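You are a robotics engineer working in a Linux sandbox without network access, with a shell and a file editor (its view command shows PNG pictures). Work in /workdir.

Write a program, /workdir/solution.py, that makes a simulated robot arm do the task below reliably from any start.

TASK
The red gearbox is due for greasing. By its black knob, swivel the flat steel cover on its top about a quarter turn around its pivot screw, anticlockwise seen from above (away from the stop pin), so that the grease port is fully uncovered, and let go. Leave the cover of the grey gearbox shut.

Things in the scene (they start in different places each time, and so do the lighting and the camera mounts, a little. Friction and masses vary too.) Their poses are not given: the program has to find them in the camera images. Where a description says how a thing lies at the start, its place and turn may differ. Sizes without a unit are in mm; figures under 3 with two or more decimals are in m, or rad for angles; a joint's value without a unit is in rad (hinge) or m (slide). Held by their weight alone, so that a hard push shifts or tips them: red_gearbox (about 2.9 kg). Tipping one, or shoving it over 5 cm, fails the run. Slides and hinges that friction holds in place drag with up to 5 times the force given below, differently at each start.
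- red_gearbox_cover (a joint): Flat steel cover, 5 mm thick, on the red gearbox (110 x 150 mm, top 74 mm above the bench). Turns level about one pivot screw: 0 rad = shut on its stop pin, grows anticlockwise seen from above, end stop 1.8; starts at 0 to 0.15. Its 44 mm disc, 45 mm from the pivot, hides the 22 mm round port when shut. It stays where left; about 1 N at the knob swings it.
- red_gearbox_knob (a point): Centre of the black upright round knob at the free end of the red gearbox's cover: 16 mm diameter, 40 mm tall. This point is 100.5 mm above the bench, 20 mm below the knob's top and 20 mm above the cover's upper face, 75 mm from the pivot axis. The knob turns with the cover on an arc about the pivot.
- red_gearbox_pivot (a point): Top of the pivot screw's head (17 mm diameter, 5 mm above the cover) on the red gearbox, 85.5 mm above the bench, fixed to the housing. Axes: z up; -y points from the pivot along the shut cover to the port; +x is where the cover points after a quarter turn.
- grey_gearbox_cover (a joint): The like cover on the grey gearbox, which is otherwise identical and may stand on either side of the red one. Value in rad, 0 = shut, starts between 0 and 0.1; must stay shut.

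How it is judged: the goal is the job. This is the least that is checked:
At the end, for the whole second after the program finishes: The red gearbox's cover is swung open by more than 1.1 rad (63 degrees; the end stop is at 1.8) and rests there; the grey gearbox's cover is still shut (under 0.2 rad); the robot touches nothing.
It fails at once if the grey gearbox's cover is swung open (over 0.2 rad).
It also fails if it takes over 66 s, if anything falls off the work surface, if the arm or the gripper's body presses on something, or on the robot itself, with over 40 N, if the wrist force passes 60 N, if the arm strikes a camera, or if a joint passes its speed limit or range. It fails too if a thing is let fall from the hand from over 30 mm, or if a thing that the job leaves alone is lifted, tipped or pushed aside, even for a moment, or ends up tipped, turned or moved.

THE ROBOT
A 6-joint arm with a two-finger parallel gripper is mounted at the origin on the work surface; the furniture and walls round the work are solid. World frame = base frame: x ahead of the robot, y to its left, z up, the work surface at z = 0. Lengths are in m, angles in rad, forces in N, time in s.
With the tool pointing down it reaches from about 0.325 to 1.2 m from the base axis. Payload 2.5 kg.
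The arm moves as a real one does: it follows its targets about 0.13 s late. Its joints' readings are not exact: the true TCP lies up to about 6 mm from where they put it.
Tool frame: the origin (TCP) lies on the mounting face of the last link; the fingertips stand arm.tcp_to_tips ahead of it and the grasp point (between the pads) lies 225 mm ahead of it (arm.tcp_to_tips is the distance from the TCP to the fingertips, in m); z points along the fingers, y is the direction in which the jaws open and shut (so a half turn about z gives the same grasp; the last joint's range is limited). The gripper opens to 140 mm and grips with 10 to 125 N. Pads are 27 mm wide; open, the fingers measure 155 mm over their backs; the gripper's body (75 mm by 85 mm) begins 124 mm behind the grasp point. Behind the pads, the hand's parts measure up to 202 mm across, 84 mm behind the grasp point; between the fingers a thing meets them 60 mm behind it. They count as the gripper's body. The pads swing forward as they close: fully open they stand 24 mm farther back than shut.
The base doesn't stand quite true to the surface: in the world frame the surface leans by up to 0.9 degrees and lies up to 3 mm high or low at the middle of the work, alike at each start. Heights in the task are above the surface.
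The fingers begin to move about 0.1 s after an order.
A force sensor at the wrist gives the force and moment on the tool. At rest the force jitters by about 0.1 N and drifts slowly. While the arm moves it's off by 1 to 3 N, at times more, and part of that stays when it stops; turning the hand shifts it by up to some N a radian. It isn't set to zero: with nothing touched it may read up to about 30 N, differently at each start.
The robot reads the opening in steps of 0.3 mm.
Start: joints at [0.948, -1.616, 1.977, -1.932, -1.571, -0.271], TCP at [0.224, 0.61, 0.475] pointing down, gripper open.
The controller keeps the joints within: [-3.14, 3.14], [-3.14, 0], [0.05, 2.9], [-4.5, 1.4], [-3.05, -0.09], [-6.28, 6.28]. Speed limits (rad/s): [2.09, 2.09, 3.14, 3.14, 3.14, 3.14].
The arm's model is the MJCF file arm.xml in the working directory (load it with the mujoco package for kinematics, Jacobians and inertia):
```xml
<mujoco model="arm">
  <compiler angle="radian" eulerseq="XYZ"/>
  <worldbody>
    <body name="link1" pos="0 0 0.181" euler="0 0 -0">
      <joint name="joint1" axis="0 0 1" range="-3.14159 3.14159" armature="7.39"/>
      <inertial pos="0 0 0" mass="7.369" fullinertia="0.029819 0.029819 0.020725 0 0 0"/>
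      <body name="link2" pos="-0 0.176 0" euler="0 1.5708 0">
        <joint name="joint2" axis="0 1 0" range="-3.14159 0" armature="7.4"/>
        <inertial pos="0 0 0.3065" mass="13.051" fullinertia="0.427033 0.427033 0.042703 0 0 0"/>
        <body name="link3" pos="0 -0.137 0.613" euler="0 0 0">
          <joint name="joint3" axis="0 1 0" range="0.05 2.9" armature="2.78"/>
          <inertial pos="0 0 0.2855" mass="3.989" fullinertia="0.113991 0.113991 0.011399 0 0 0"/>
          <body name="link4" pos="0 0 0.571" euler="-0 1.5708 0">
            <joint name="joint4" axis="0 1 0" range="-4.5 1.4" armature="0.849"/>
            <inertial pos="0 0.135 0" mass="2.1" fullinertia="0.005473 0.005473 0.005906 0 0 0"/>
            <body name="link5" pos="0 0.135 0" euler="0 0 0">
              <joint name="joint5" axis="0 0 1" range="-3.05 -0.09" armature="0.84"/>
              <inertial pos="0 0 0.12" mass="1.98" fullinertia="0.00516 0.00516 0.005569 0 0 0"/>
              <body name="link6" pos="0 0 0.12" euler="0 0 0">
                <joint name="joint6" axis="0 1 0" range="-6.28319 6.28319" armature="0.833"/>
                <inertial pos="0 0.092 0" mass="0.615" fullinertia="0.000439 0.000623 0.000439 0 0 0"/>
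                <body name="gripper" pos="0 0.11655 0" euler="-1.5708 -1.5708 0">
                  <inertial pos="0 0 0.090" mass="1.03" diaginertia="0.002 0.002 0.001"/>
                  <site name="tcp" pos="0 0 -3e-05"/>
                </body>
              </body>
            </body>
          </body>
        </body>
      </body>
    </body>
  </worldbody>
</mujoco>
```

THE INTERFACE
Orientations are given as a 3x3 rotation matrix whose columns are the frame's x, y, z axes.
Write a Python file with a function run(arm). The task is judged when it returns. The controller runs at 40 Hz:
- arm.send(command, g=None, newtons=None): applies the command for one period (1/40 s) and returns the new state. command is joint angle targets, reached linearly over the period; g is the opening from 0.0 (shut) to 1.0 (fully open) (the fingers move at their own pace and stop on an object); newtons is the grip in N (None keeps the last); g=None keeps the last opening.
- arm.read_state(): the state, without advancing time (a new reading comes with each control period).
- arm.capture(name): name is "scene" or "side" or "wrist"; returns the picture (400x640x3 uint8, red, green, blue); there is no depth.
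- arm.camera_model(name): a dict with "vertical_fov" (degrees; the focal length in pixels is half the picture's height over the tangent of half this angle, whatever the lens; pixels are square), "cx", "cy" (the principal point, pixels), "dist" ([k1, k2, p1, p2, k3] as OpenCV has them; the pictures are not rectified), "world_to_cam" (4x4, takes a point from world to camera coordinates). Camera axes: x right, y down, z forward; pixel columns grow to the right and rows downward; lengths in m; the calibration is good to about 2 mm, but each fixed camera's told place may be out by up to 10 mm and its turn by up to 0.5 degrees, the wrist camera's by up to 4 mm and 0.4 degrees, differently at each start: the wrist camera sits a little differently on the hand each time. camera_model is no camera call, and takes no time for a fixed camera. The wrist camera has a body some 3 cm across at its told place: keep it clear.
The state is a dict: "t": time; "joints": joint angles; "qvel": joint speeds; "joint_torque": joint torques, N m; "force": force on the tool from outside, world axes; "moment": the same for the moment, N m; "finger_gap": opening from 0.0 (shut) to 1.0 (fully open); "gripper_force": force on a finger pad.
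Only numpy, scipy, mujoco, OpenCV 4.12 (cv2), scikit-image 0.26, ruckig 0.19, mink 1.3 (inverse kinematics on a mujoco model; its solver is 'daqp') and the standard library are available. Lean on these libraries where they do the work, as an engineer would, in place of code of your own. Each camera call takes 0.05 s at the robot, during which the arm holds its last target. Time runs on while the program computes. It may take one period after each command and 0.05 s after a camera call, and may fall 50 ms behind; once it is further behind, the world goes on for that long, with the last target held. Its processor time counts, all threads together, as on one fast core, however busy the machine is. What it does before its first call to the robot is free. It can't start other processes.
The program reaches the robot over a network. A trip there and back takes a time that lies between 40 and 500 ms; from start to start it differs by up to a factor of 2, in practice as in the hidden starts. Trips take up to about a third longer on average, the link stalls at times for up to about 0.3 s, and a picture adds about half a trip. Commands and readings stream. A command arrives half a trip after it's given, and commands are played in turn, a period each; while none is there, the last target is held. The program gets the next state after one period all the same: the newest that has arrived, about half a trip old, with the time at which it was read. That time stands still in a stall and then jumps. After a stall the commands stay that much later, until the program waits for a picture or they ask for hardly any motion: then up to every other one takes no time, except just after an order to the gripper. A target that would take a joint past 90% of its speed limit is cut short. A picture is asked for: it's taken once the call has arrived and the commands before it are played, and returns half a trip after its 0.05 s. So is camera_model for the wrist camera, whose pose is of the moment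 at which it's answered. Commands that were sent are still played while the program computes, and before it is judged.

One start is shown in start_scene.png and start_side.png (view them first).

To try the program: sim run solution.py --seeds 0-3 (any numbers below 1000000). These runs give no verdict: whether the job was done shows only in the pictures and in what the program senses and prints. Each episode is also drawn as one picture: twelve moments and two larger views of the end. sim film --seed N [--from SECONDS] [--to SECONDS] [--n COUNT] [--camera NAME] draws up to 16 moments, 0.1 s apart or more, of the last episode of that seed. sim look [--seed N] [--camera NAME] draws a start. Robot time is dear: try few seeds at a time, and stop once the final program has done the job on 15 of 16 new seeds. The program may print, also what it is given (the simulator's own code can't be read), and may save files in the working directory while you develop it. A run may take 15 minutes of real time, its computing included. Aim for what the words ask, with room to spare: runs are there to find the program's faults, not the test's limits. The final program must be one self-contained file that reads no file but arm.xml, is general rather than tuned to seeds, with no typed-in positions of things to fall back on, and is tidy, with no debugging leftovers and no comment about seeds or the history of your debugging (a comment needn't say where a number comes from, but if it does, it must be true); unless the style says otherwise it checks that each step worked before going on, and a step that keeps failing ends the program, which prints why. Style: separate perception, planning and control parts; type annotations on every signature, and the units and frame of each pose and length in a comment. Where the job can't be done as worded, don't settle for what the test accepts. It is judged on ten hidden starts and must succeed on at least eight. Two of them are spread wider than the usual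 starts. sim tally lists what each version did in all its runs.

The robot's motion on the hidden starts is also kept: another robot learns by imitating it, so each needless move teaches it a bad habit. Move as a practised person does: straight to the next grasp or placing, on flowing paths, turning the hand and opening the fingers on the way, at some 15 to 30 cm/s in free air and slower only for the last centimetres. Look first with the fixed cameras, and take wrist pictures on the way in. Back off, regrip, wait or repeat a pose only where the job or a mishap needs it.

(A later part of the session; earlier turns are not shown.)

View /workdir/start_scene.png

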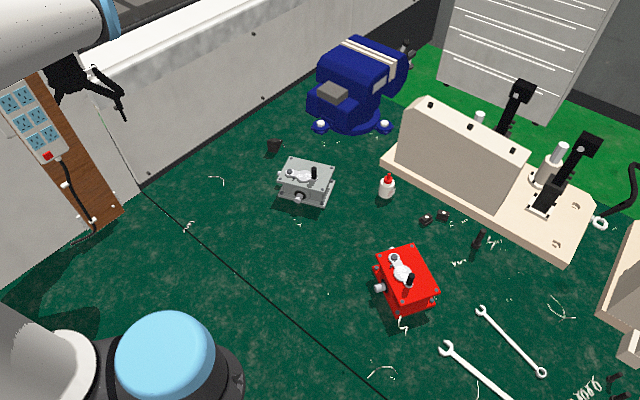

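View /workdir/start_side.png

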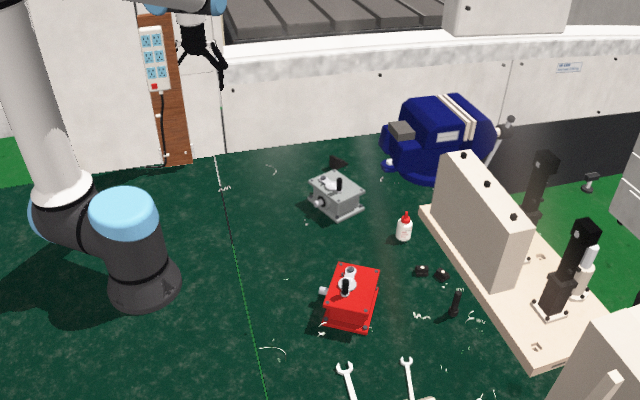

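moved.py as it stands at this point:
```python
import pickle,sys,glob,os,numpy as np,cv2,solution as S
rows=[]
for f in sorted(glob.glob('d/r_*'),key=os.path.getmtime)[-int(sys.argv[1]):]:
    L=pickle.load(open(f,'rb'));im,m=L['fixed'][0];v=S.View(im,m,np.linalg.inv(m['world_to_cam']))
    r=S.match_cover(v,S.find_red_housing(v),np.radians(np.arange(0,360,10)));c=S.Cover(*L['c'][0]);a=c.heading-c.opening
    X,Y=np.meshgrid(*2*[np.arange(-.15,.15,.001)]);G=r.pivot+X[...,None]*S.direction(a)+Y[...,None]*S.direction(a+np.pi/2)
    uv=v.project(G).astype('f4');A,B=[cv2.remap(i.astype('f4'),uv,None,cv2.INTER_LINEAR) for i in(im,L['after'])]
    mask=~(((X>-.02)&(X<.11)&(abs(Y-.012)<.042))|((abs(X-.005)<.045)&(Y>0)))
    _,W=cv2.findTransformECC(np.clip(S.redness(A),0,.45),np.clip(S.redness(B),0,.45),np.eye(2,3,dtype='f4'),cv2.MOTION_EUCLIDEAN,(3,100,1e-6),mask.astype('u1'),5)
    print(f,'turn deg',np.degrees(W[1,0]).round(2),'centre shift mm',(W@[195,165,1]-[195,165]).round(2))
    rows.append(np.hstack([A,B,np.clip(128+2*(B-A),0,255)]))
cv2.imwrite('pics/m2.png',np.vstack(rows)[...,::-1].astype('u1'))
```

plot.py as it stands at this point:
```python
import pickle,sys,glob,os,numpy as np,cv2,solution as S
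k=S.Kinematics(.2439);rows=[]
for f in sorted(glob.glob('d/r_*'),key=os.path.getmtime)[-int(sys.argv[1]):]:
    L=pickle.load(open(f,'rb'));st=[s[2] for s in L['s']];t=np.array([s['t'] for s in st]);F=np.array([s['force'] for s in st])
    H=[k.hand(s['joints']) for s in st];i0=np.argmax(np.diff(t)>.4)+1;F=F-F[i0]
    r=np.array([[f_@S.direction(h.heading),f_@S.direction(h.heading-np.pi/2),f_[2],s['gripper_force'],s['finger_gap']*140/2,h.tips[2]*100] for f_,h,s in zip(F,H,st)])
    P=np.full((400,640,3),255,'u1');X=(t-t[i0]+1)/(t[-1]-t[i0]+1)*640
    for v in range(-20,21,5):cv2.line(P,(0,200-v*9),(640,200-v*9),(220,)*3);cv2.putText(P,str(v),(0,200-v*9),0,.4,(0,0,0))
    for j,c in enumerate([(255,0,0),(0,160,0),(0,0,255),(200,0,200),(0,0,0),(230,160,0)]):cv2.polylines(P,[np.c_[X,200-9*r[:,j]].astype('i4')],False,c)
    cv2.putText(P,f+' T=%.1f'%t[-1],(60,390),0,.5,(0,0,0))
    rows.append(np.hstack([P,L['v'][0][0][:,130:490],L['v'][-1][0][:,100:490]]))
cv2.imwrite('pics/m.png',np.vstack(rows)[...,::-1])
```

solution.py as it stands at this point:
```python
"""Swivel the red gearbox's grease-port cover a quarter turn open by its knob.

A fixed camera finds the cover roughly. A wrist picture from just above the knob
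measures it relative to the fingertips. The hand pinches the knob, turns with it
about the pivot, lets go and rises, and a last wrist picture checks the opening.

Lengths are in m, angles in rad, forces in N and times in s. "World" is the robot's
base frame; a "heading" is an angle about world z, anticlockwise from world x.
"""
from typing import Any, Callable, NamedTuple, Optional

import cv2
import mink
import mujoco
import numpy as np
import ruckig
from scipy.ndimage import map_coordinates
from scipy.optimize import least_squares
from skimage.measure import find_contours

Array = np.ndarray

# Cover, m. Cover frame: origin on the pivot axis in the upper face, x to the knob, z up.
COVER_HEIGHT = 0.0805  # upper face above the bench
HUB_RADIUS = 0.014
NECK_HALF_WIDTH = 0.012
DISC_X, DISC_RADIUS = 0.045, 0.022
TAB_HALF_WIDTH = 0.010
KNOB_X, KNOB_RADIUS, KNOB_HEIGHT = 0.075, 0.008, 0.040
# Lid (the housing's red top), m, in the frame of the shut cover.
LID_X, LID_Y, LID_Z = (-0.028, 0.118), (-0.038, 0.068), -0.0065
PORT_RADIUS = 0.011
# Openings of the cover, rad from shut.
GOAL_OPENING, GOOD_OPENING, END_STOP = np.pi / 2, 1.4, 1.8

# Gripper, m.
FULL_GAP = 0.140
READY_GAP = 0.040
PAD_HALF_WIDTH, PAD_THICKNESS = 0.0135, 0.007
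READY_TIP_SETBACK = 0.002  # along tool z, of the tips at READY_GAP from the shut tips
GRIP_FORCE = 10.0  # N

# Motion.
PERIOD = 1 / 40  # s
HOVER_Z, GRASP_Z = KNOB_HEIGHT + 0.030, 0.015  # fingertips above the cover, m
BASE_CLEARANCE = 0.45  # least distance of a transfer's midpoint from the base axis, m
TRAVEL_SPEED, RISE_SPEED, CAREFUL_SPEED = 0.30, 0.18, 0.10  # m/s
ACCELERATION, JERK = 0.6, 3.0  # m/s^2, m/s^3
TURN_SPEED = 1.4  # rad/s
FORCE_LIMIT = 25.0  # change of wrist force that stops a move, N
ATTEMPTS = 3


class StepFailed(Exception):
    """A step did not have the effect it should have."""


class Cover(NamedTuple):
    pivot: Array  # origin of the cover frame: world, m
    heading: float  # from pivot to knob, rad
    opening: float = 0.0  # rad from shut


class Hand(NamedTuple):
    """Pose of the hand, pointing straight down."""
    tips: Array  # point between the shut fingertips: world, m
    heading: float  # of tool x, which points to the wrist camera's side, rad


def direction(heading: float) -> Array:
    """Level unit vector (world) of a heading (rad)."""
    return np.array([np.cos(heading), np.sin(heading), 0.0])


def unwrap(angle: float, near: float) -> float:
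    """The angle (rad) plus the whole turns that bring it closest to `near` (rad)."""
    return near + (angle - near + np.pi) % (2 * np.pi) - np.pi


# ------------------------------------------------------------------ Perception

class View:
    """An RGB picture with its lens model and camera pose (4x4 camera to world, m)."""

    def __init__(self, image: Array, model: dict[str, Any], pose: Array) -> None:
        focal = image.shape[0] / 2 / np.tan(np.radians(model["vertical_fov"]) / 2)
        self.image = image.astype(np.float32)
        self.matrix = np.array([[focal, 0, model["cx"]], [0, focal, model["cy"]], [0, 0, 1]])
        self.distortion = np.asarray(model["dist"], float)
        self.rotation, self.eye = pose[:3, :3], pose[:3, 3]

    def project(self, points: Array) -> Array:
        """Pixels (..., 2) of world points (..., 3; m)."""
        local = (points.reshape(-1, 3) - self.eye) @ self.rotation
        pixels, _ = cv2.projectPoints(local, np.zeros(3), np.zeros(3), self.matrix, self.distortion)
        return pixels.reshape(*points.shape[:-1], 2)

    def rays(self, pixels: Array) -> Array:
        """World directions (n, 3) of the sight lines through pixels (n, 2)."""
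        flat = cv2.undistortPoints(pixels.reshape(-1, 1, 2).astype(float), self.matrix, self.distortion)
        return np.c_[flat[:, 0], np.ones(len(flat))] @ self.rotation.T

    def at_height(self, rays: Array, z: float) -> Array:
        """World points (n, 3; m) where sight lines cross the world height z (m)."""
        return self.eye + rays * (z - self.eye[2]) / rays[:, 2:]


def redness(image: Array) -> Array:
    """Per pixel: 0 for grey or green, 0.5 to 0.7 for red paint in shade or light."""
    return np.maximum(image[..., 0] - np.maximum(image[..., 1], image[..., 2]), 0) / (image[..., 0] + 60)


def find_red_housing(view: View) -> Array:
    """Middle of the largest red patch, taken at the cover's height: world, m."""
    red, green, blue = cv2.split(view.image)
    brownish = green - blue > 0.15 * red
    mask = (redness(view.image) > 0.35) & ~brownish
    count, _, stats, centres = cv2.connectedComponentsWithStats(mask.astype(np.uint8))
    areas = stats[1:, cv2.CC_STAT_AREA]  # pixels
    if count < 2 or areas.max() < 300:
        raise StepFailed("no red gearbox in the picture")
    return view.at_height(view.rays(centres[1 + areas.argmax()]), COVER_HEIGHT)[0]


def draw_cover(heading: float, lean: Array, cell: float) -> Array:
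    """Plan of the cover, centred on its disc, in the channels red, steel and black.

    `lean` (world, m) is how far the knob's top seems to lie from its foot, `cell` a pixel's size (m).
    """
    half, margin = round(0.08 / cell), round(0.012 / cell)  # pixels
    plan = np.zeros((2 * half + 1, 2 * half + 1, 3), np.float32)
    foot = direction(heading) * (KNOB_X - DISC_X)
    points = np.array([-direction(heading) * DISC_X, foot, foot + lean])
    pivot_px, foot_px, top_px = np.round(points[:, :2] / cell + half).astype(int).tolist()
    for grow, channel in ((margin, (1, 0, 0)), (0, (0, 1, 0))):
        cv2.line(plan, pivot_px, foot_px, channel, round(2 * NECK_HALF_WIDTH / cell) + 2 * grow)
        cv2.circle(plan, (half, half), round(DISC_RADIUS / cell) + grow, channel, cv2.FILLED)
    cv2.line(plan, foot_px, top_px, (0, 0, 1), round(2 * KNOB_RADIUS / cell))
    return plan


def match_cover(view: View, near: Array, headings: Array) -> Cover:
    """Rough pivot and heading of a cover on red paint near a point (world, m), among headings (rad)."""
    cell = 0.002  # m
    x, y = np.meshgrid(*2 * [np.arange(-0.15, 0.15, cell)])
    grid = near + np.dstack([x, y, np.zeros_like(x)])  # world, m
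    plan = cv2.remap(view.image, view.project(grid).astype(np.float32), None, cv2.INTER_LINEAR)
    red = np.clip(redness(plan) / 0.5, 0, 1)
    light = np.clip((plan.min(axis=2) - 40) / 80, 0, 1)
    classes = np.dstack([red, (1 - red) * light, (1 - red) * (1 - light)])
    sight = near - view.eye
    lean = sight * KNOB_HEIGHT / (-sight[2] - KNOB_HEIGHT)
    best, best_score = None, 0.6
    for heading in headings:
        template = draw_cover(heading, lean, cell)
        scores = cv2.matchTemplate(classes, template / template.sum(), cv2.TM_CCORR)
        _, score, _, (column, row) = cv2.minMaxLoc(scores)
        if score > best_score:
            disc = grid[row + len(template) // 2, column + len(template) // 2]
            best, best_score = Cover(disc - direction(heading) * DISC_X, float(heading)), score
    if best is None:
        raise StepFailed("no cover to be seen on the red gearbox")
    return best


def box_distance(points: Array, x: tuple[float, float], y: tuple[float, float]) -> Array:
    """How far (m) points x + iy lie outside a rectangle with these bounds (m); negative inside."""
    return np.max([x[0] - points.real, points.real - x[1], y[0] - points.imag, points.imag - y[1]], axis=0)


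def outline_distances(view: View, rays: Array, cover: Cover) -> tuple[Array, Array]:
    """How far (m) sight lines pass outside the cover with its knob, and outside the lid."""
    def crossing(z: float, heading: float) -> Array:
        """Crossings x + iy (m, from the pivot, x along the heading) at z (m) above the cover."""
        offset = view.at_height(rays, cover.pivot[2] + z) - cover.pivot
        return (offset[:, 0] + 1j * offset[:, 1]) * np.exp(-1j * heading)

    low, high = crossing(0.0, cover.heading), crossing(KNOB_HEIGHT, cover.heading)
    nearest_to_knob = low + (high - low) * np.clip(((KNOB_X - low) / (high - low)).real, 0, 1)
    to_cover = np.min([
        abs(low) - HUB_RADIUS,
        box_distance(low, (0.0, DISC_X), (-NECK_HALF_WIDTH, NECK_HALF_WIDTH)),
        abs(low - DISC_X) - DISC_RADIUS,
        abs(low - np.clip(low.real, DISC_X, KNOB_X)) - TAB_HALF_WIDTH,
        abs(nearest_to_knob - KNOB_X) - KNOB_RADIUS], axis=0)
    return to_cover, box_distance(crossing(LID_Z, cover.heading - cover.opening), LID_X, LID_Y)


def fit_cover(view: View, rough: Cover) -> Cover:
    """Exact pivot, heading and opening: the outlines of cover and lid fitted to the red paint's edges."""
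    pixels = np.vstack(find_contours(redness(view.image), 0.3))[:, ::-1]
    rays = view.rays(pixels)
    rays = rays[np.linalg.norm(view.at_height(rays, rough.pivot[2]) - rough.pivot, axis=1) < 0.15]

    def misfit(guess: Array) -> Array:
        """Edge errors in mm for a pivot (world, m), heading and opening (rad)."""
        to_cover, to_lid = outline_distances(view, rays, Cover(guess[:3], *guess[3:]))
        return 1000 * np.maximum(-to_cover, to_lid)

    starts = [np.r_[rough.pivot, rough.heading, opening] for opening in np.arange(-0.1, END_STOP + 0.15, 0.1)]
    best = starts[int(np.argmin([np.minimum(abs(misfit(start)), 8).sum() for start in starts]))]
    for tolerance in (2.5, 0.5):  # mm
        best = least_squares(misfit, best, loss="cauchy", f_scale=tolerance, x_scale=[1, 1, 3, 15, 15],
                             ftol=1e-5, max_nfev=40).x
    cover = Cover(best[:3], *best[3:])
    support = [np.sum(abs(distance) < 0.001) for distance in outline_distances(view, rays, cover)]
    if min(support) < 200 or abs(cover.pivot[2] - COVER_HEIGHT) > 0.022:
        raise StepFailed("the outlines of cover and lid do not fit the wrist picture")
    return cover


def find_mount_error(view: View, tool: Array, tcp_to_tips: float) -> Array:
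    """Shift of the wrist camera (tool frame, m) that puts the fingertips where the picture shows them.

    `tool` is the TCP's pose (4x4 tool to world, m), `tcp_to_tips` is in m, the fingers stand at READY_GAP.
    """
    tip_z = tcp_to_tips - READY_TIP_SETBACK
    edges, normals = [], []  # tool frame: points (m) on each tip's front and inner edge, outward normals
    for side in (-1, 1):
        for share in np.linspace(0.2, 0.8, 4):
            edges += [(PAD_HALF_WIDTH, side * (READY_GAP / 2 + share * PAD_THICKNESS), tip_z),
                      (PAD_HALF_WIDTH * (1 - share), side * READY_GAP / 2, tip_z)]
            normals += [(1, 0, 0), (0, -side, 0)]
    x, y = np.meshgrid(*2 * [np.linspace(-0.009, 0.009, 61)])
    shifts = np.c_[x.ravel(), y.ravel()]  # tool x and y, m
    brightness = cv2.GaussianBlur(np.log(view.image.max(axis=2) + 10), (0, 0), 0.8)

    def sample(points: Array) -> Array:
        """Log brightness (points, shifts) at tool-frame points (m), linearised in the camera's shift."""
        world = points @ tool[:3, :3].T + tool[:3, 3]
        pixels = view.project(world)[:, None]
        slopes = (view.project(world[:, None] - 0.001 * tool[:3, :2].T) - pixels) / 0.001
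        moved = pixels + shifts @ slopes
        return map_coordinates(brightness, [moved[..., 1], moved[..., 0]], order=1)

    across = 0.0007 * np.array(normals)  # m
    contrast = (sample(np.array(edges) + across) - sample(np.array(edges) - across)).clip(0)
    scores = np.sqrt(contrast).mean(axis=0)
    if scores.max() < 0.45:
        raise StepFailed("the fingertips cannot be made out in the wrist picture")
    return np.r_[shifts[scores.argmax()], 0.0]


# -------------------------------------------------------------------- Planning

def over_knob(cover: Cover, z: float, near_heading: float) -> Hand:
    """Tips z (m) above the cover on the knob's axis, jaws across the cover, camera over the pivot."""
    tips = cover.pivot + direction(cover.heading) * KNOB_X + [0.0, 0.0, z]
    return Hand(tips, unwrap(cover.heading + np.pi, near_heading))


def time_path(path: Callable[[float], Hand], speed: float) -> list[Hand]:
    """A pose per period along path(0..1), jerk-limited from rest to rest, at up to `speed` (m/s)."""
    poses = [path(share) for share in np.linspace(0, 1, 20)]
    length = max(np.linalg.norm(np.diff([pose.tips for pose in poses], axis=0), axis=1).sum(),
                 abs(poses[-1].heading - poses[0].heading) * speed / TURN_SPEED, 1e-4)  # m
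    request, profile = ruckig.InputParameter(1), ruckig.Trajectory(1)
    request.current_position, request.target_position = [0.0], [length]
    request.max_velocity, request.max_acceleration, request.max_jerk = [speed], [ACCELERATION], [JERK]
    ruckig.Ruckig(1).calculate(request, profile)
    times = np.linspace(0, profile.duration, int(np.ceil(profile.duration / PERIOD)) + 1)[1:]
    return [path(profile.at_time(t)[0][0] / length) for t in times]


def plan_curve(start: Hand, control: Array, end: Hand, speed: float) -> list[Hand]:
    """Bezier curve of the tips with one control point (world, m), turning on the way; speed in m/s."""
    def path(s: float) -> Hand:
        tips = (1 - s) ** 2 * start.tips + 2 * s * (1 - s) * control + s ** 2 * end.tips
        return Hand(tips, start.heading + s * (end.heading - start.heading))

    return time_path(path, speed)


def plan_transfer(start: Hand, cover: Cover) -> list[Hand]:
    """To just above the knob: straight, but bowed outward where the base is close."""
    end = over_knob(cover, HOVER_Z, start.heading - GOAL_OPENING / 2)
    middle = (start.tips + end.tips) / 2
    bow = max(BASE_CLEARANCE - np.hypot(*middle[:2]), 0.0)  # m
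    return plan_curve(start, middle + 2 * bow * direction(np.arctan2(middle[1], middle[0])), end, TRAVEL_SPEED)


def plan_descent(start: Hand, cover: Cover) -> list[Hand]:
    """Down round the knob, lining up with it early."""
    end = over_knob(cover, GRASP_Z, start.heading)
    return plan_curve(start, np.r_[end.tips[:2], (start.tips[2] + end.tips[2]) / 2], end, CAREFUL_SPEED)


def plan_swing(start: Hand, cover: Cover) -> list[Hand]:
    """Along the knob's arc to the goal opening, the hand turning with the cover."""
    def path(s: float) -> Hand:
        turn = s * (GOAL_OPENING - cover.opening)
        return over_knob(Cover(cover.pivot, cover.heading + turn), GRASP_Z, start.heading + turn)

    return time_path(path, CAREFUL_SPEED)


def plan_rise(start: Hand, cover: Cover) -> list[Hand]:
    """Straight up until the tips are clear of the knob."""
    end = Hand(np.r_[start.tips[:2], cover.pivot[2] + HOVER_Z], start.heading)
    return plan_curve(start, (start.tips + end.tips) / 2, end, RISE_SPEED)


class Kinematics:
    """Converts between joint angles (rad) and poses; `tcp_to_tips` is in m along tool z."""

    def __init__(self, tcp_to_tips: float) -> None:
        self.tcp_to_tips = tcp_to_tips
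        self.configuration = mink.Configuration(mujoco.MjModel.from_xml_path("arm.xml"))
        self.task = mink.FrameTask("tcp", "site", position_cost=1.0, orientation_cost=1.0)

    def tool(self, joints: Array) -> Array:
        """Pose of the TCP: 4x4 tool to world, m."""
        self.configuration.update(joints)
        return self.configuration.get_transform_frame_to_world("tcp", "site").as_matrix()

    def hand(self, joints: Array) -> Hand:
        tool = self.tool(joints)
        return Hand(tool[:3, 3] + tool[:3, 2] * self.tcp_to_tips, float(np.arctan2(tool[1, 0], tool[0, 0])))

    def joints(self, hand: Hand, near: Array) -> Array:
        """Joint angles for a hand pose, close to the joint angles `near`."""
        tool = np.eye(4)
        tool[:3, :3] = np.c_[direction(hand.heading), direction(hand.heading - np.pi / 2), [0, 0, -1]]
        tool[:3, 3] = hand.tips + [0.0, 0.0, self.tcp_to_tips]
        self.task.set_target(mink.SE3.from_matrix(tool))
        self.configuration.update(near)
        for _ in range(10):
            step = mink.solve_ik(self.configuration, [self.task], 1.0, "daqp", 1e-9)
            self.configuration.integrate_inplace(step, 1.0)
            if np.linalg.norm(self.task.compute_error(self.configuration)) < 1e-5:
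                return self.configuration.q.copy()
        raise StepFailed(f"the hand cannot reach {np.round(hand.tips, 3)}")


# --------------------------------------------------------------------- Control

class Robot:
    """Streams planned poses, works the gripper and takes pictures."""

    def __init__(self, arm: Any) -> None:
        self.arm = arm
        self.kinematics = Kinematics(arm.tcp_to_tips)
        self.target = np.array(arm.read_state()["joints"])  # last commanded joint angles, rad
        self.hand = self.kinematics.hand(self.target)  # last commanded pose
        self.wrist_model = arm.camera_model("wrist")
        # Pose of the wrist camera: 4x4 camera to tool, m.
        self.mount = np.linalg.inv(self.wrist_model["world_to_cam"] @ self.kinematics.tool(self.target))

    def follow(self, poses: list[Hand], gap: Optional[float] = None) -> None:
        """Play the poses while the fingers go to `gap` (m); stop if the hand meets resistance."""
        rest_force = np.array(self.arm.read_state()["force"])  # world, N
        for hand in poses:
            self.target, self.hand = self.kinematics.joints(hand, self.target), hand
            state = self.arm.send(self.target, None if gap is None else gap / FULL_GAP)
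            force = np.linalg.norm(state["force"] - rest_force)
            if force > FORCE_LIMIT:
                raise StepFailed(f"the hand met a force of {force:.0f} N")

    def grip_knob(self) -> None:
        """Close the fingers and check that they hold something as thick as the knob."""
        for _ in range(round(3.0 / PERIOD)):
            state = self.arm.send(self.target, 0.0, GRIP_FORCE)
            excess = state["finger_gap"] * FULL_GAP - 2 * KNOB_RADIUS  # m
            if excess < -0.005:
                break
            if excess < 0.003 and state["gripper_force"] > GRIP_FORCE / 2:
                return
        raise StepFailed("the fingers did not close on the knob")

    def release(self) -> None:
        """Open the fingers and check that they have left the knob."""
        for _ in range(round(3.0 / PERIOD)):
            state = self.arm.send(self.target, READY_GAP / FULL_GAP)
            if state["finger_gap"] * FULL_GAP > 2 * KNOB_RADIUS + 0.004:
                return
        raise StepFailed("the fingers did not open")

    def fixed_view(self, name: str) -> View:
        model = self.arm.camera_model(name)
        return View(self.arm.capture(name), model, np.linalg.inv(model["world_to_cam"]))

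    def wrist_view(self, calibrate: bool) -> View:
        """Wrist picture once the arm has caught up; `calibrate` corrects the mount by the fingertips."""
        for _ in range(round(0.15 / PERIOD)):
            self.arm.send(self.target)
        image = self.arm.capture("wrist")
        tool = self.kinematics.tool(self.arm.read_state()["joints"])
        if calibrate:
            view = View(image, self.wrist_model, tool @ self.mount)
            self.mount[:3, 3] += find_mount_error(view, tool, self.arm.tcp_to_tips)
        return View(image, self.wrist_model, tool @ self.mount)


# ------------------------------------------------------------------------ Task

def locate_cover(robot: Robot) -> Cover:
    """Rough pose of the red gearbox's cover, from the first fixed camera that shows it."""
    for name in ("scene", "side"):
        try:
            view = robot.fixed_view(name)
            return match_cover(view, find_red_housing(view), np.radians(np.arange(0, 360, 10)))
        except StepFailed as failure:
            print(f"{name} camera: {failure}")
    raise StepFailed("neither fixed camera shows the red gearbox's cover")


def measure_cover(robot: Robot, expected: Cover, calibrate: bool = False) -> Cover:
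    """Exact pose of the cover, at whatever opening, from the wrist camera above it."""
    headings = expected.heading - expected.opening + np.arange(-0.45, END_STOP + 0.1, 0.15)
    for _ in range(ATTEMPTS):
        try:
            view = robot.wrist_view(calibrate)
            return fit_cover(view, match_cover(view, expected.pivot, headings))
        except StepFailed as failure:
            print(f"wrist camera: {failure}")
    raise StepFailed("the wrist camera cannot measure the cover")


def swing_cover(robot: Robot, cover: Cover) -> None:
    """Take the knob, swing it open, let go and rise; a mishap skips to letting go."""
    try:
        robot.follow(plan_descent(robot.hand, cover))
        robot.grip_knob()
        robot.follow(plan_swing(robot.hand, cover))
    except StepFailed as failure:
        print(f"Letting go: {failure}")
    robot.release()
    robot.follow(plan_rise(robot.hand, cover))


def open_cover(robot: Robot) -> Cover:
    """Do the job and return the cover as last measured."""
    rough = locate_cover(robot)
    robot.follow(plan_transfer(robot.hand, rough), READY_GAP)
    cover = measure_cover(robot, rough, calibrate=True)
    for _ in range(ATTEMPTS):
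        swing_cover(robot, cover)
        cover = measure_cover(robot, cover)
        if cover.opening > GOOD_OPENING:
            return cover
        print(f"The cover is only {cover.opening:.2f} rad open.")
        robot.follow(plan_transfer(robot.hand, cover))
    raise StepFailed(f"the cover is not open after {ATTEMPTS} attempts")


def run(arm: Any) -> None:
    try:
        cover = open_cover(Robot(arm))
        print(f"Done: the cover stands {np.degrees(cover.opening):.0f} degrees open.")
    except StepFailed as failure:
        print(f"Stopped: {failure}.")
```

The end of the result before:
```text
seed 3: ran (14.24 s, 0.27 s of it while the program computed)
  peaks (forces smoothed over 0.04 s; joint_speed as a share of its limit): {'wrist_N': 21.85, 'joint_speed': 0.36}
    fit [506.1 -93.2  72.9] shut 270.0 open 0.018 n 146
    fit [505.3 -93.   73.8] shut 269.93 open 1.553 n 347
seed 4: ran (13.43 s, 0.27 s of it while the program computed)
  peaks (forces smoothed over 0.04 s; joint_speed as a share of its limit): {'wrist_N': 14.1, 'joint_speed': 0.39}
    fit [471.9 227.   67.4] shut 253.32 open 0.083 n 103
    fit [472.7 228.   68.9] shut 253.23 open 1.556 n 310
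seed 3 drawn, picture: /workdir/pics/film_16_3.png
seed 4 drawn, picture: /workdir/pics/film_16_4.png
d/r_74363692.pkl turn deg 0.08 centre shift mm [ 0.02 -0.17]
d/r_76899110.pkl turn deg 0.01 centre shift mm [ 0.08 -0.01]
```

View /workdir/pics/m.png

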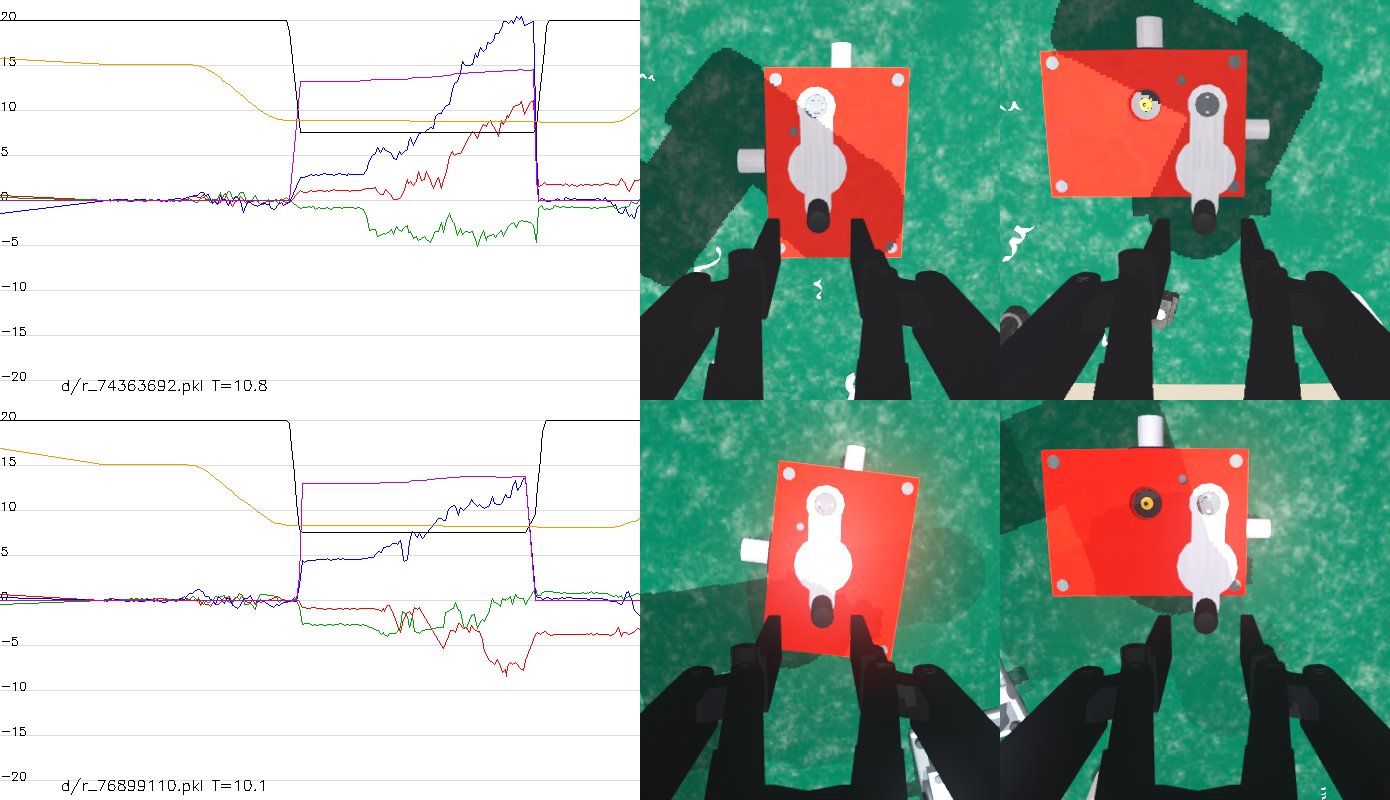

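```bash
cd /workdir; python - <<'E'
s=open('solution.py').read()
def R(a,b):
    global s
    assert s.count(a)==1,a
    s=s.replace(a,b)
R("PORT_RADIUS = 0.011\n","")
R("BASE_CLEARANCE = 0.45  # least distance of a transfer's midpoint from the base axis, m","SWING_SINK = 0.0015  # m the hand sinks over a swing: bearing down keeps the housing from sliding\nBASE_CLEARANCE = 0.45  # distance from the base axis that a transfer avoids cutting inside, m")
R("FORCE_LIMIT = 25.0","FORCE_LIMIT = 30.0")
R("        return over_knob(Cover(cover.pivot, cover.heading + turn), GRASP_Z, start.heading + turn)",
  "        turned = Cover(cover.pivot, cover.heading + turn)\n        return over_knob(turned, GRASP_Z - SWING_SINK * turn / GOAL_OPENING, start.heading + turn)")
R("    bow = max(BASE_CLEARANCE - np.hypot(*middle[:2]), 0.0)  # m","    clearance = min(BASE_CLEARANCE, np.hypot(*start.tips[:2]), np.hypot(*end.tips[:2]))  # m\n    bow = max(clearance - np.hypot(*middle[:2]), 0.0)  # m")
R("""    pixels = np.vstack(find_contours(redness(view.image), 0.3))[:, ::-1]
    rays = view.rays(pixels)
""","""    red = redness(view.image)
    paint = np.maximum(cv2.dilate(red, np.ones((7, 7))), 0.25)  # local redness of the paint, lower in glare
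    rays = view.rays(np.vstack(find_contours(red / paint, 0.5))[:, ::-1])
""")
R("""        raise StepFailed("the fingertips cannot be made out in the wrist picture")
""","""        print("The fingertips cannot be made out: keeping the wrist camera's told place.")
        return np.zeros(3)
""")
R('''def plan_rise(start: Hand, cover: Cover) -> list[Hand]:
    """Straight up until the tips are clear of the knob."""
    end = Hand(np.r_[start.tips[:2], cover.pivot[2] + HOVER_Z], start.heading)''','''def plan_rise(start: Hand, z: float) -> list[Hand]:
    """Straight up until the tips are at the world height z (m)."""
    end = Hand(np.r_[start.tips[:2], z], start.heading)''')
R("plan_rise(robot.hand, cover))","plan_rise(robot.hand, cover.pivot[2] + HOVER_Z))")
R("""    for _ in range(ATTEMPTS):
        try:
            view = robot.wrist""","""    for attempt in range(ATTEMPTS):
        if attempt:
            robot.follow(plan_rise(robot.hand, robot.hand.tips[2] + RETRY_RISE))
        try:
            view = robot.wrist""")
R("ATTEMPTS = 3\n","RETRY_RISE = 0.03  # m the hand rises for a fresh view after a wrist picture of no use\nATTEMPTS = 3\n")
R("""    for _ in range(ATTEMPTS):
        swing_cover""","""    for attempt in range(ATTEMPTS):
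        if attempt:
            robot.follow(plan_transfer(robot.hand, cover))
        swing_cover""")
R("""rad open.")
        robot.follow(plan_transfer(robot.hand, cover))
""","""rad open.")
""")
open('solution.py','w').write(s)
E
cat > stress.py <<'E'
import pickle,glob,numpy as np,solution as S,cv2
np.set_printoptions(precision=1,suppress=True)
wm=pickle.load(open(glob.glob('d/p2*')[0],'rb'))[0][1];rng=np.random.default_rng(0)
y,x=np.mgrid[:400,:640];g=np.exp(-((x-310)**2+(y-150)**2)/2/70**2)[...,None]
T={'id':lambda i:i,'dim':lambda i:i*.5,'bright':lambda i:i*1.5,'glare':lambda i:i+70*g,'noise':lambda i:i+rng.normal(0,6,i.shape),'warm':lambda i:i*[1,.88,.75],'cool':lambda i:i*[.8,.95,1]}
W={n:[] for n in T};C={n:[] for n in T}
for f in sorted(glob.glob('d/r_*')):
    L=pickle.load(open(f,'rb'));c0=S.Cover(*L['c'][0])
    for n,t in T.items():
        im,m=L['fixed'][0];v=S.View(t(im*1.).clip(0,255),m,np.linalg.inv(m['world_to_cam']))
        try:r=S.match_cover(v,S.find_red_housing(v),np.radians(np.arange(0,360,10)));C[n].append([np.hypot(*(r.pivot-c0.pivot)[:2])*1e3,abs(np.degrees(S.unwrap(r.heading-c0.heading,0)))])
        except S.StepFailed as e:print(f,n,'scene',e)
        for (im,R,e,_),c in zip(L['v'],L['c']):
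            P=np.eye(4);P[:3,:3]=R;P[:3,3]=e;v=S.View(t(im*1.).clip(0,255),wm,P)
            try:k=S.fit_cover(v,S.match_cover(v,np.r_[c0.pivot[:2]+rng.normal(0,.007,2),.0805],c0.heading+rng.normal(0,.05)+np.arange(-.45,1.9,.15)));W[n].append(abs(np.r_[(k.pivot-c[0])*1e3,np.degrees([S.unwrap(k.heading-c[1],0),k.opening-c[2]])]))
            except S.StepFailed as e:print(f,n,'wrist',round(c[2],1),e)
for n in T:print(n,'coarse max',np.max(C[n],0),'fine max',np.max(W[n],0))
E
python stress.py; cat solution.py tail.py > dev.py; sim run dev.py --seeds 10-14 | grep -vE 'drawn|pic t'; python moved.py 5; python plot.py 5
```

View /workdir/pics/m.png

```text
d/r_76899110.pkl noise wrist 0.1 the outlines of cover and lid do not fit the wrist picture
id coarse max [6.4 7.4] fine max [0.  0.  0.2 0.1 0.1]
dim coarse max [7.5 2.6] fine max [0.  0.  0.3 0.1 0.1]
bright coarse max [7.6 7.4] fine max [0.1 0.2 0.6 0.2 0.2]
glare coarse max [7.1 7.4] fine max [0.  0.  0.2 0.1 0.1]
noise coarse max [6.4 7.4] fine max [0.1 0.  0.2 0.1 0.1]
warm coarse max [6.7 7.4] fine max [0.1 0.  0.4 0.1 0.1]
cool coarse max [7.  7.4] fine max [0.  0.1 0.4 0.2 0.1]
seed 10: ran (12.26 s, 0.27 s of it while the program computed)
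  peaks (forces smoothed over 0.04 s; joint_speed as a share of its limit): {'wrist_N': 7.88, 'joint_speed': 0.41}
  printed:
    mount [2.4 3.  0. ]
    fit [681.2 201.   67.2] shut 243.37 open 0.145 n 121
    fit [681.9 201.8  68.7] shut 243.46 open 1.548 n 316
    Done: the cover stands 89 degrees open.
    d/r_87657100.pkl
seed 11: ran (12.07 s, 0.27 s of it while the program computed)
  peaks (forces smoothed over 0.04 s; joint_speed as a share of its limit): {'wrist_N': 14.61, 'joint_speed': 0.41}
  printed:
    mount [ 3.6 -1.5  0. ]
    fit [613.3 154.7  68.9] shut 240.52 open 0.092 n 120
    fit [612.9 156.9  69.6] shut 240.44 open 1.551 n 309
    Done: the cover stands 89 degrees open.
    d/r_71222658.pkl
seed 12: ran (13.97 s, 0.27 s of it while the program computed)
  peaks (forces smoothed over 0.04 s; joint_speed as a share of its limit): {'wrist_N': 19.27, 'joint_speed': 0.39}
  printed:
    mount [0.6 0.9 0. ]
    fit [ 621.3 -216.5   75. ] shut 239.18 open 0.129 n 165
    fit [ 620.3 -216.2   75.9] shut 238.99 open 1.57 n 356
    Done: the cover stands 90 degrees open.
    d/r_69853575.pkl
seed 13: ran (12.78 s, 0.27 s of it while the program computed)
  peaks (forces smoothed over 0.04 s; joint_speed as a share of its limit): {'wrist_N': 19.72, 'joint_speed': 0.38}
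  printed:
    mount [ 0.9 -2.1  0. ]
    fit [561.4 -87.1  73.9] shut 249.06 open 0.147 n 147
    fit [560.6 -86.4  74.6] shut 248.74 open 1.564 n 333
    Done: the cover stands 90 degrees open.
    d/r_74513357.pkl
seed 14: ran (14.16 s, 0.28 s of it while the program computed)
  peaks (forces smoothed over 0.04 s; joint_speed as a share of its limit): {'wrist_N': 11.4, 'joint_speed': 0.38}
  printed:
    mount [ 2.4 -0.3  0. ]
    fit [ 615.8 -209.4   72.6] shut 260.24 open 0.085 n 164
    fit [ 615.1 -208.4   73.5] shut 260.08 open 1.559 n 362
    Done: the cover stands 89 degrees open.
    d/r_82732970.pkl
5 run
d/r_71222658.pkl turn deg -0.01 centre shift mm [ 0.04 -0.04]
d/r_74513357.pkl turn deg -0.05 centre shift mm [-0.14  0.11]
d/r_87657100.pkl turn deg 0.26 centre shift mm [ 0.09 -0.48]
d/r_69853575.pkl turn deg -0.15 centre shift mm [-0.12  0.24]
d/r_82732970.pkl turn deg 0.05 centre shift mm [ 0.08 -0.07]
```

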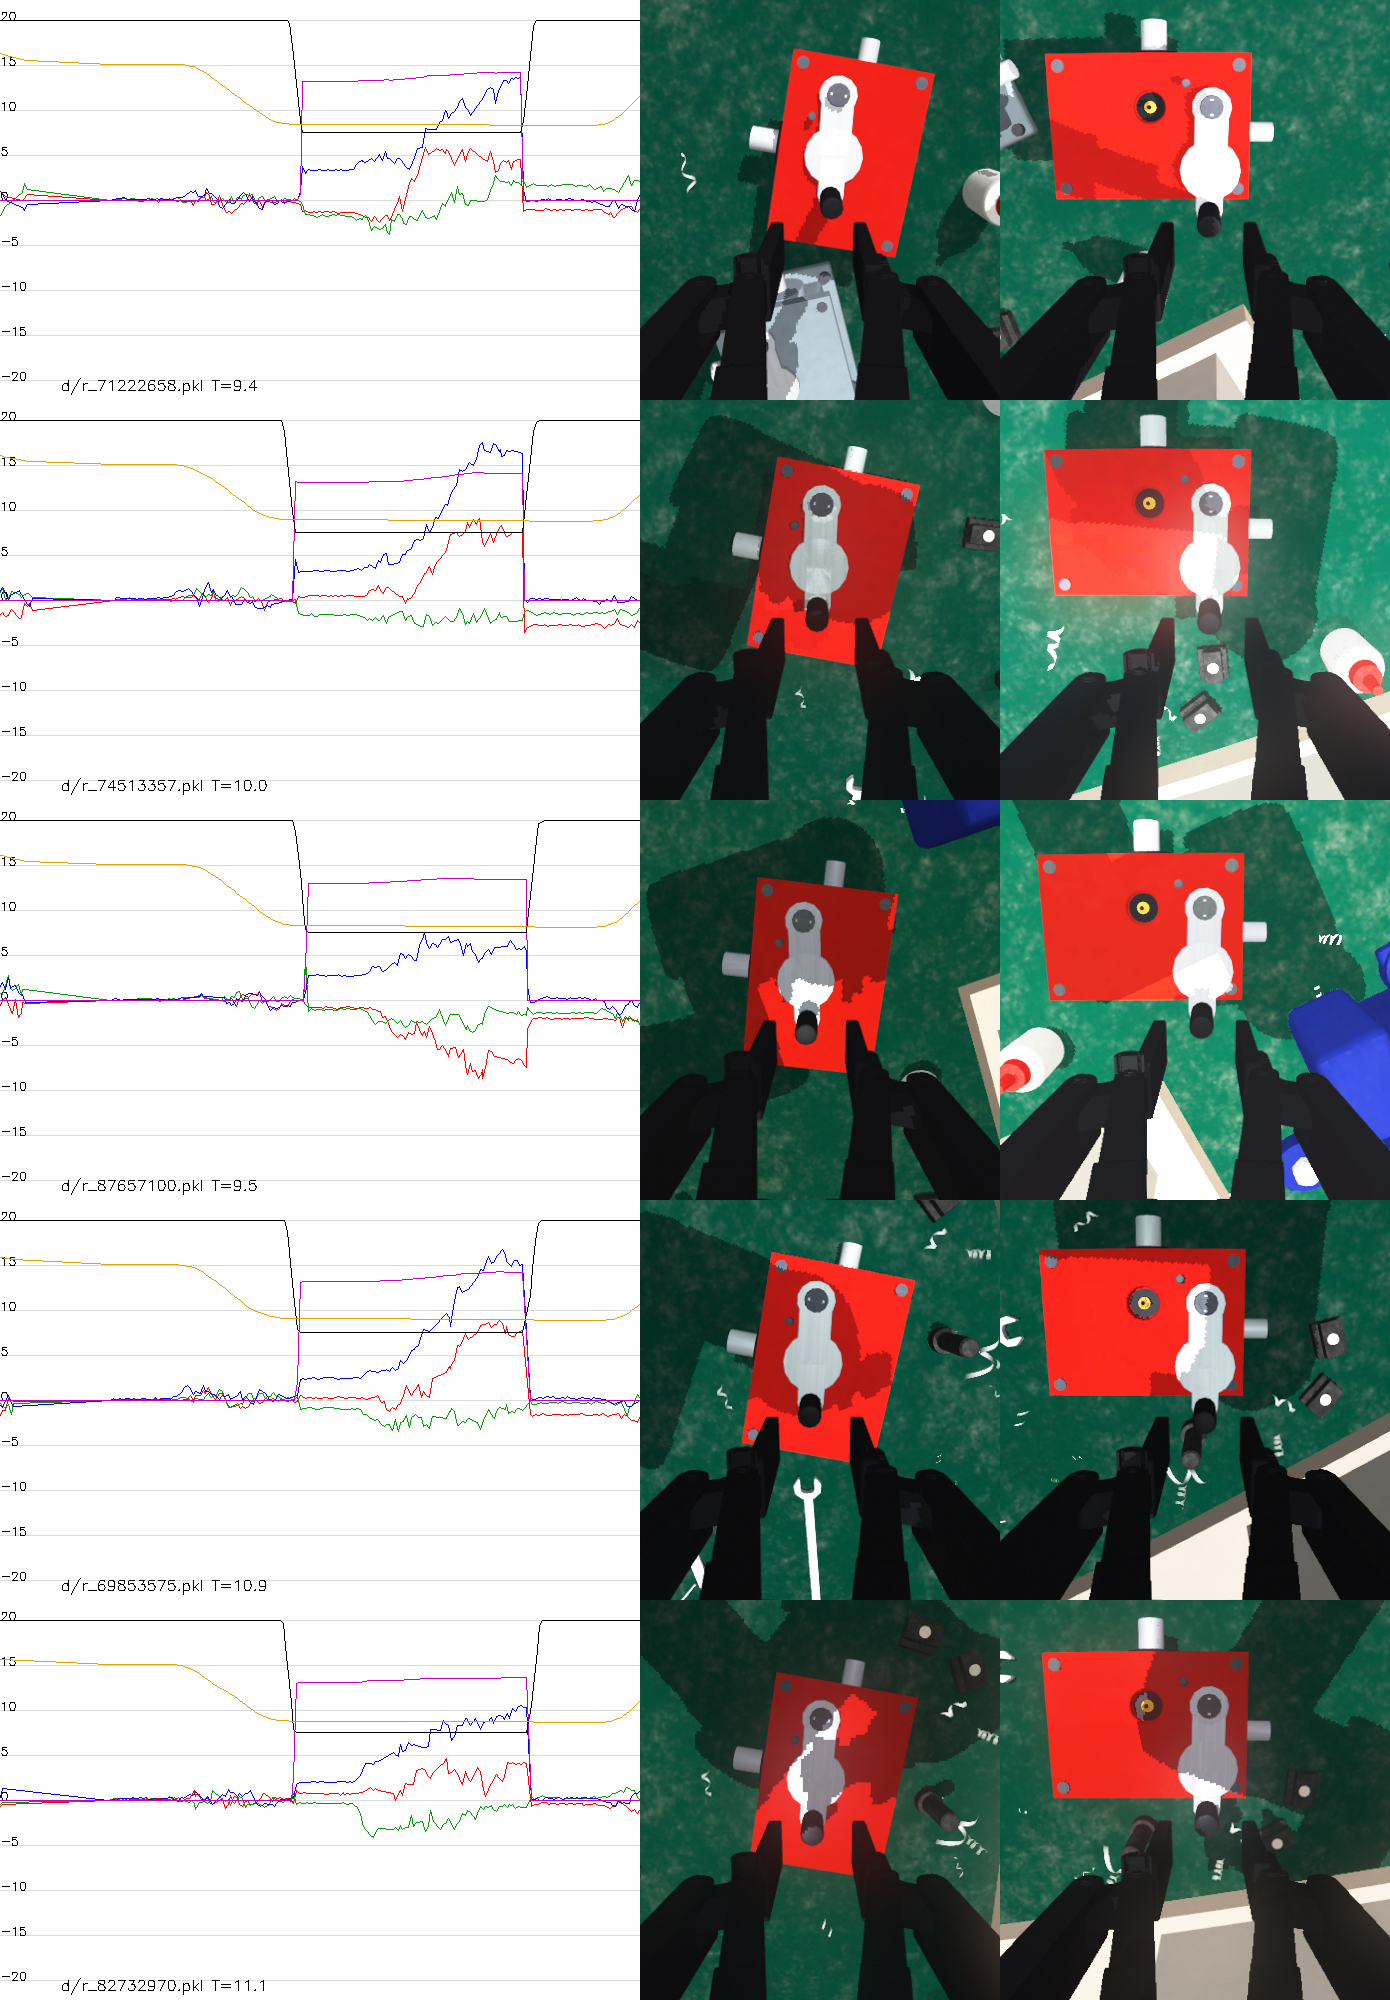

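```bash
cd /workdir; cat > s2.py <<'E'
import pickle,glob,numpy as np,solution as S
np.set_printoptions(precision=1,suppress=True)
wm=pickle.load(open(glob.glob('d/p2*')[0],'rb'))[0][1];rng=np.random.default_rng(0);n=0;E=[]
for f in sorted(glob.glob('d/r_*')):
    L=pickle.load(open(f,'rb'));c0=S.Cover(*L['c'][0])
    for (im,R,e,_),c in zip(L['v'],L['c']):
      for sg in [0]*8+[6]*8:
        P=np.eye(4);P[:3,:3]=R;P[:3,3]=e;v=S.View((im+rng.normal(0,sg,im.shape)).clip(0,255),wm,P);n+=1
        r=S.match_cover(v,np.r_[c0.pivot[:2]+rng.normal(0,.007,2),.0805],c0.heading+rng.normal(0,.08)+np.arange(-.45,1.9,.15))
        E.append(np.r_[(r.pivot-c[0])*1e3,np.degrees(r.heading-c[1])])
        try:
            k=S.fit_cover(v,r)
            if np.abs(k.pivot-c[0]).max()>.001 or abs(k.opening-c[2])>.01:print('BAD',f,sg,E[-1],(k.pivot-c[0])*1e3,k.opening-c[2])
        except S.StepFailed:print('fail',f,sg,E[-1])
print(n,np.abs(E).max(0))
E
python s2.py; ls pics | grep _10.png; cp pics/film_*_10.png pics/m.png
```

View /workdir/pics/m.png

```text
fail d/r_74513357.pkl 6 [-0.7  1.6  6.6  2.7]
fail d/r_74513357.pkl 6 [-0.5  1.1  6.6  2. ]
fail d/r_74513357.pkl 6 [-1.4  1.   6.6  0.9]
BAD d/r_74513357.pkl 6 [-1.4  2.2  6.6  3. ] [-5.6 -4.2 23.2] 0.24991949028813637
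fail d/r_74513357.pkl 6 [-0.6  0.7  6.6  0. ]
fail d/r_74513357.pkl 6 [ 1.8 -0.   6.6 -4.3]
fail d/r_74513357.pkl 6 [ 1.   0.2  6.6 -2. ]
fail d/r_74513357.pkl 6 [ 3.3 -0.2  6.6 -3.6]
fail d/r_74513357.pkl 6 [-1.5  3.4  5.9 -5.1]
fail d/r_74513357.pkl 6 [-2.3  1.8  5.9 -4.8]
fail d/r_74513357.pkl 6 [-1.5  0.2  5.9  0.3]
fail d/r_74513357.pkl 6 [-0.9  1.1  5.9 -1.6]
fail d/r_74513357.pkl 6 [-2.8 -0.7  5.9  2.3]
fail d/r_74513357.pkl 6 [-2.7  2.4  5.9 -4. ]
fail d/r_76899110.pkl 6 [-1.7  2.  13.1  3.2]
fail d/r_76899110.pkl 6 [-0.   2.4 13.1  1. ]
fail d/r_76899110.pkl 6 [ 3.2  1.5 13.1 -4.7]
fail d/r_76899110.pkl 6 [ 0.1  2.7 13.1  1.8]
fail d/r_76899110.pkl 6 [-0.1  1.  13.1 -0.6]
fail d/r_76899110.pkl 6 [-0.2  1.6 13.1  0.7]
fail d/r_76899110.pkl 6 [-0.8  1.5 13.1  0.9]
fail d/r_76899110.pkl 6 [ 1.1  1.5 13.1 -0.9]
fail d/r_76899110.pkl 6 [-2.3 -0.7 11.6  2.3]
fail d/r_76899110.pkl 6 [-1.6  2.4 11.6 -4.3]
fail d/r_82732970.pkl 6 [ 2.7  1.2  7.9 -2.4]
fail d/r_82732970.pkl 6 [-2.   1.6  7.9  2.6]
fail d/r_82732970.pkl 6 [ 2.4  2.5  7.9 -2.1]
fail d/r_82732970.pkl 6 [ 0.4  1.   7.9 -1.9]
fail d/r_82732970.pkl 6 [-1.9  1.1  7.9  2.3]
fail d/r_82732970.pkl 6 [ 1.8  2.4  7.9 -1.2]
fail d/r_82732970.pkl 6 [ 1.7  2.3  7.9 -3.2]
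fail d/r_82732970.pkl 6 [ 2.3  1.   7.9 -2.5]
fail d/r_82732970.pkl 6 [-2.5  1.1  7.  -1.3]
fail d/r_82732970.pkl 6 [-2.6  0.2  7.  -1.3]
fail d/r_82732970.pkl 6 [-3.  -0.5  7.   2.2]
fail d/r_82732970.pkl 6 [-1.6  2.8  7.  -5. ]
fail d/r_82732970.pkl 6 [-1.9 -0.8  7.   1.7]
256 [ 4.   5.1 13.3  7.7]
film_21_10.png
```

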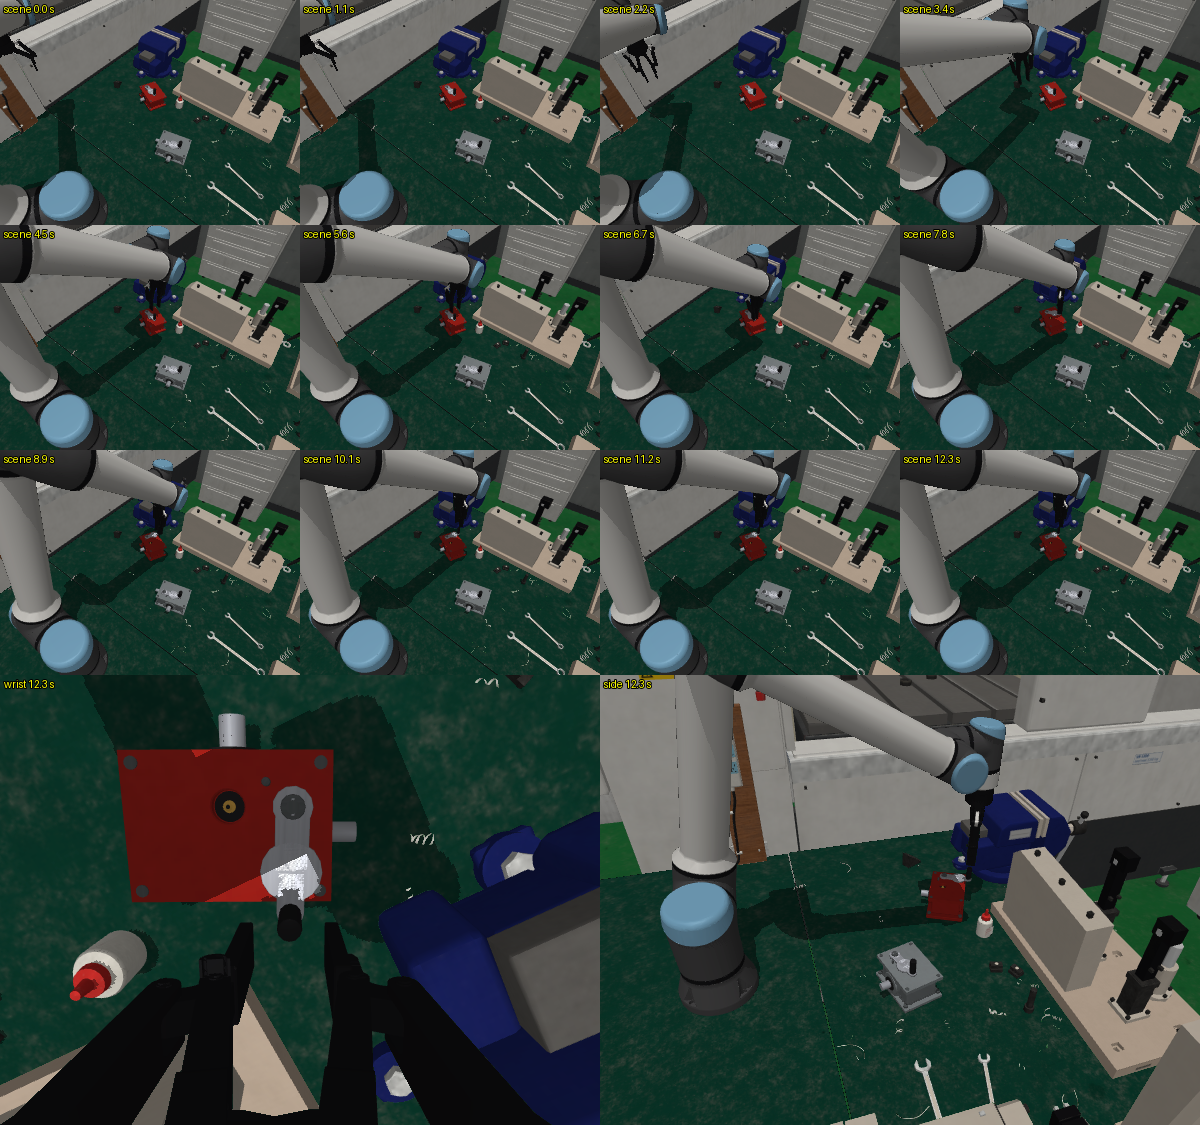

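```bash
cd /workdir; python - <<'E'
s=open('solution.py').read()
a=s.index("    red = redness(view.image)\n    paint");b=s.index("    rays = rays[np.linalg")
s=s[:a]+"    rays = view.rays(red_edges(view.image))\n"+s[b:]
s=s.replace("def fit_cover(",'''def red_edges(image: Array) -> Array:
    """Pixels (n, 2) on the long, sharp borders of red paint."""
    red = redness(cv2.GaussianBlur(image, (0, 0), 0.7))
    window = np.ones((7, 7), np.uint8)
    paint = np.maximum(cv2.dilate(red, window), 0.35)  # the paint's redness nearby, which glare lowers
    borders = [border for border in find_contours(red / paint, 0.5) if len(border) > 100]
    if not borders:
        raise StepFailed("no red paint in the picture")
    points = np.vstack(borders)  # rows and columns
    contrast = map_coordinates(cv2.morphologyEx(red, cv2.MORPH_GRADIENT, window), points.T, order=0)
    return points[contrast > 0.2, ::-1]


def fit_cover(''')
open('solution.py','w').write(s)
E
python s2.py; python stress.py
```

```text
256 [ 4.   5.1 13.3  7.7]
d/r_82732970.pkl dim wrist 1.6 no cover to be seen on the red gearbox
id coarse max [16.9  7.4] fine max [0.  0.1 0.3 0.1 0.1]
dim coarse max [15.6  4.9] fine max [0.  0.  0.4 0.1 0.1]
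bright coarse max [14.9  7.4] fine max [0.1 0.2 1.  0.4 0.3]
glare coarse max [16.   7.4] fine max [0.1 0.1 0.4 0.3 0.3]
noise coarse max [15.9  7.4] fine max [0.  0.1 0.4 0.1 0.1]
warm coarse max [16.8  7.4] fine max [0.1 0.1 0.4 0.1 0.1]
cool coarse max [16.1  7.4] fine max [0.1 0.1 0.8 0.1 0.1]
```

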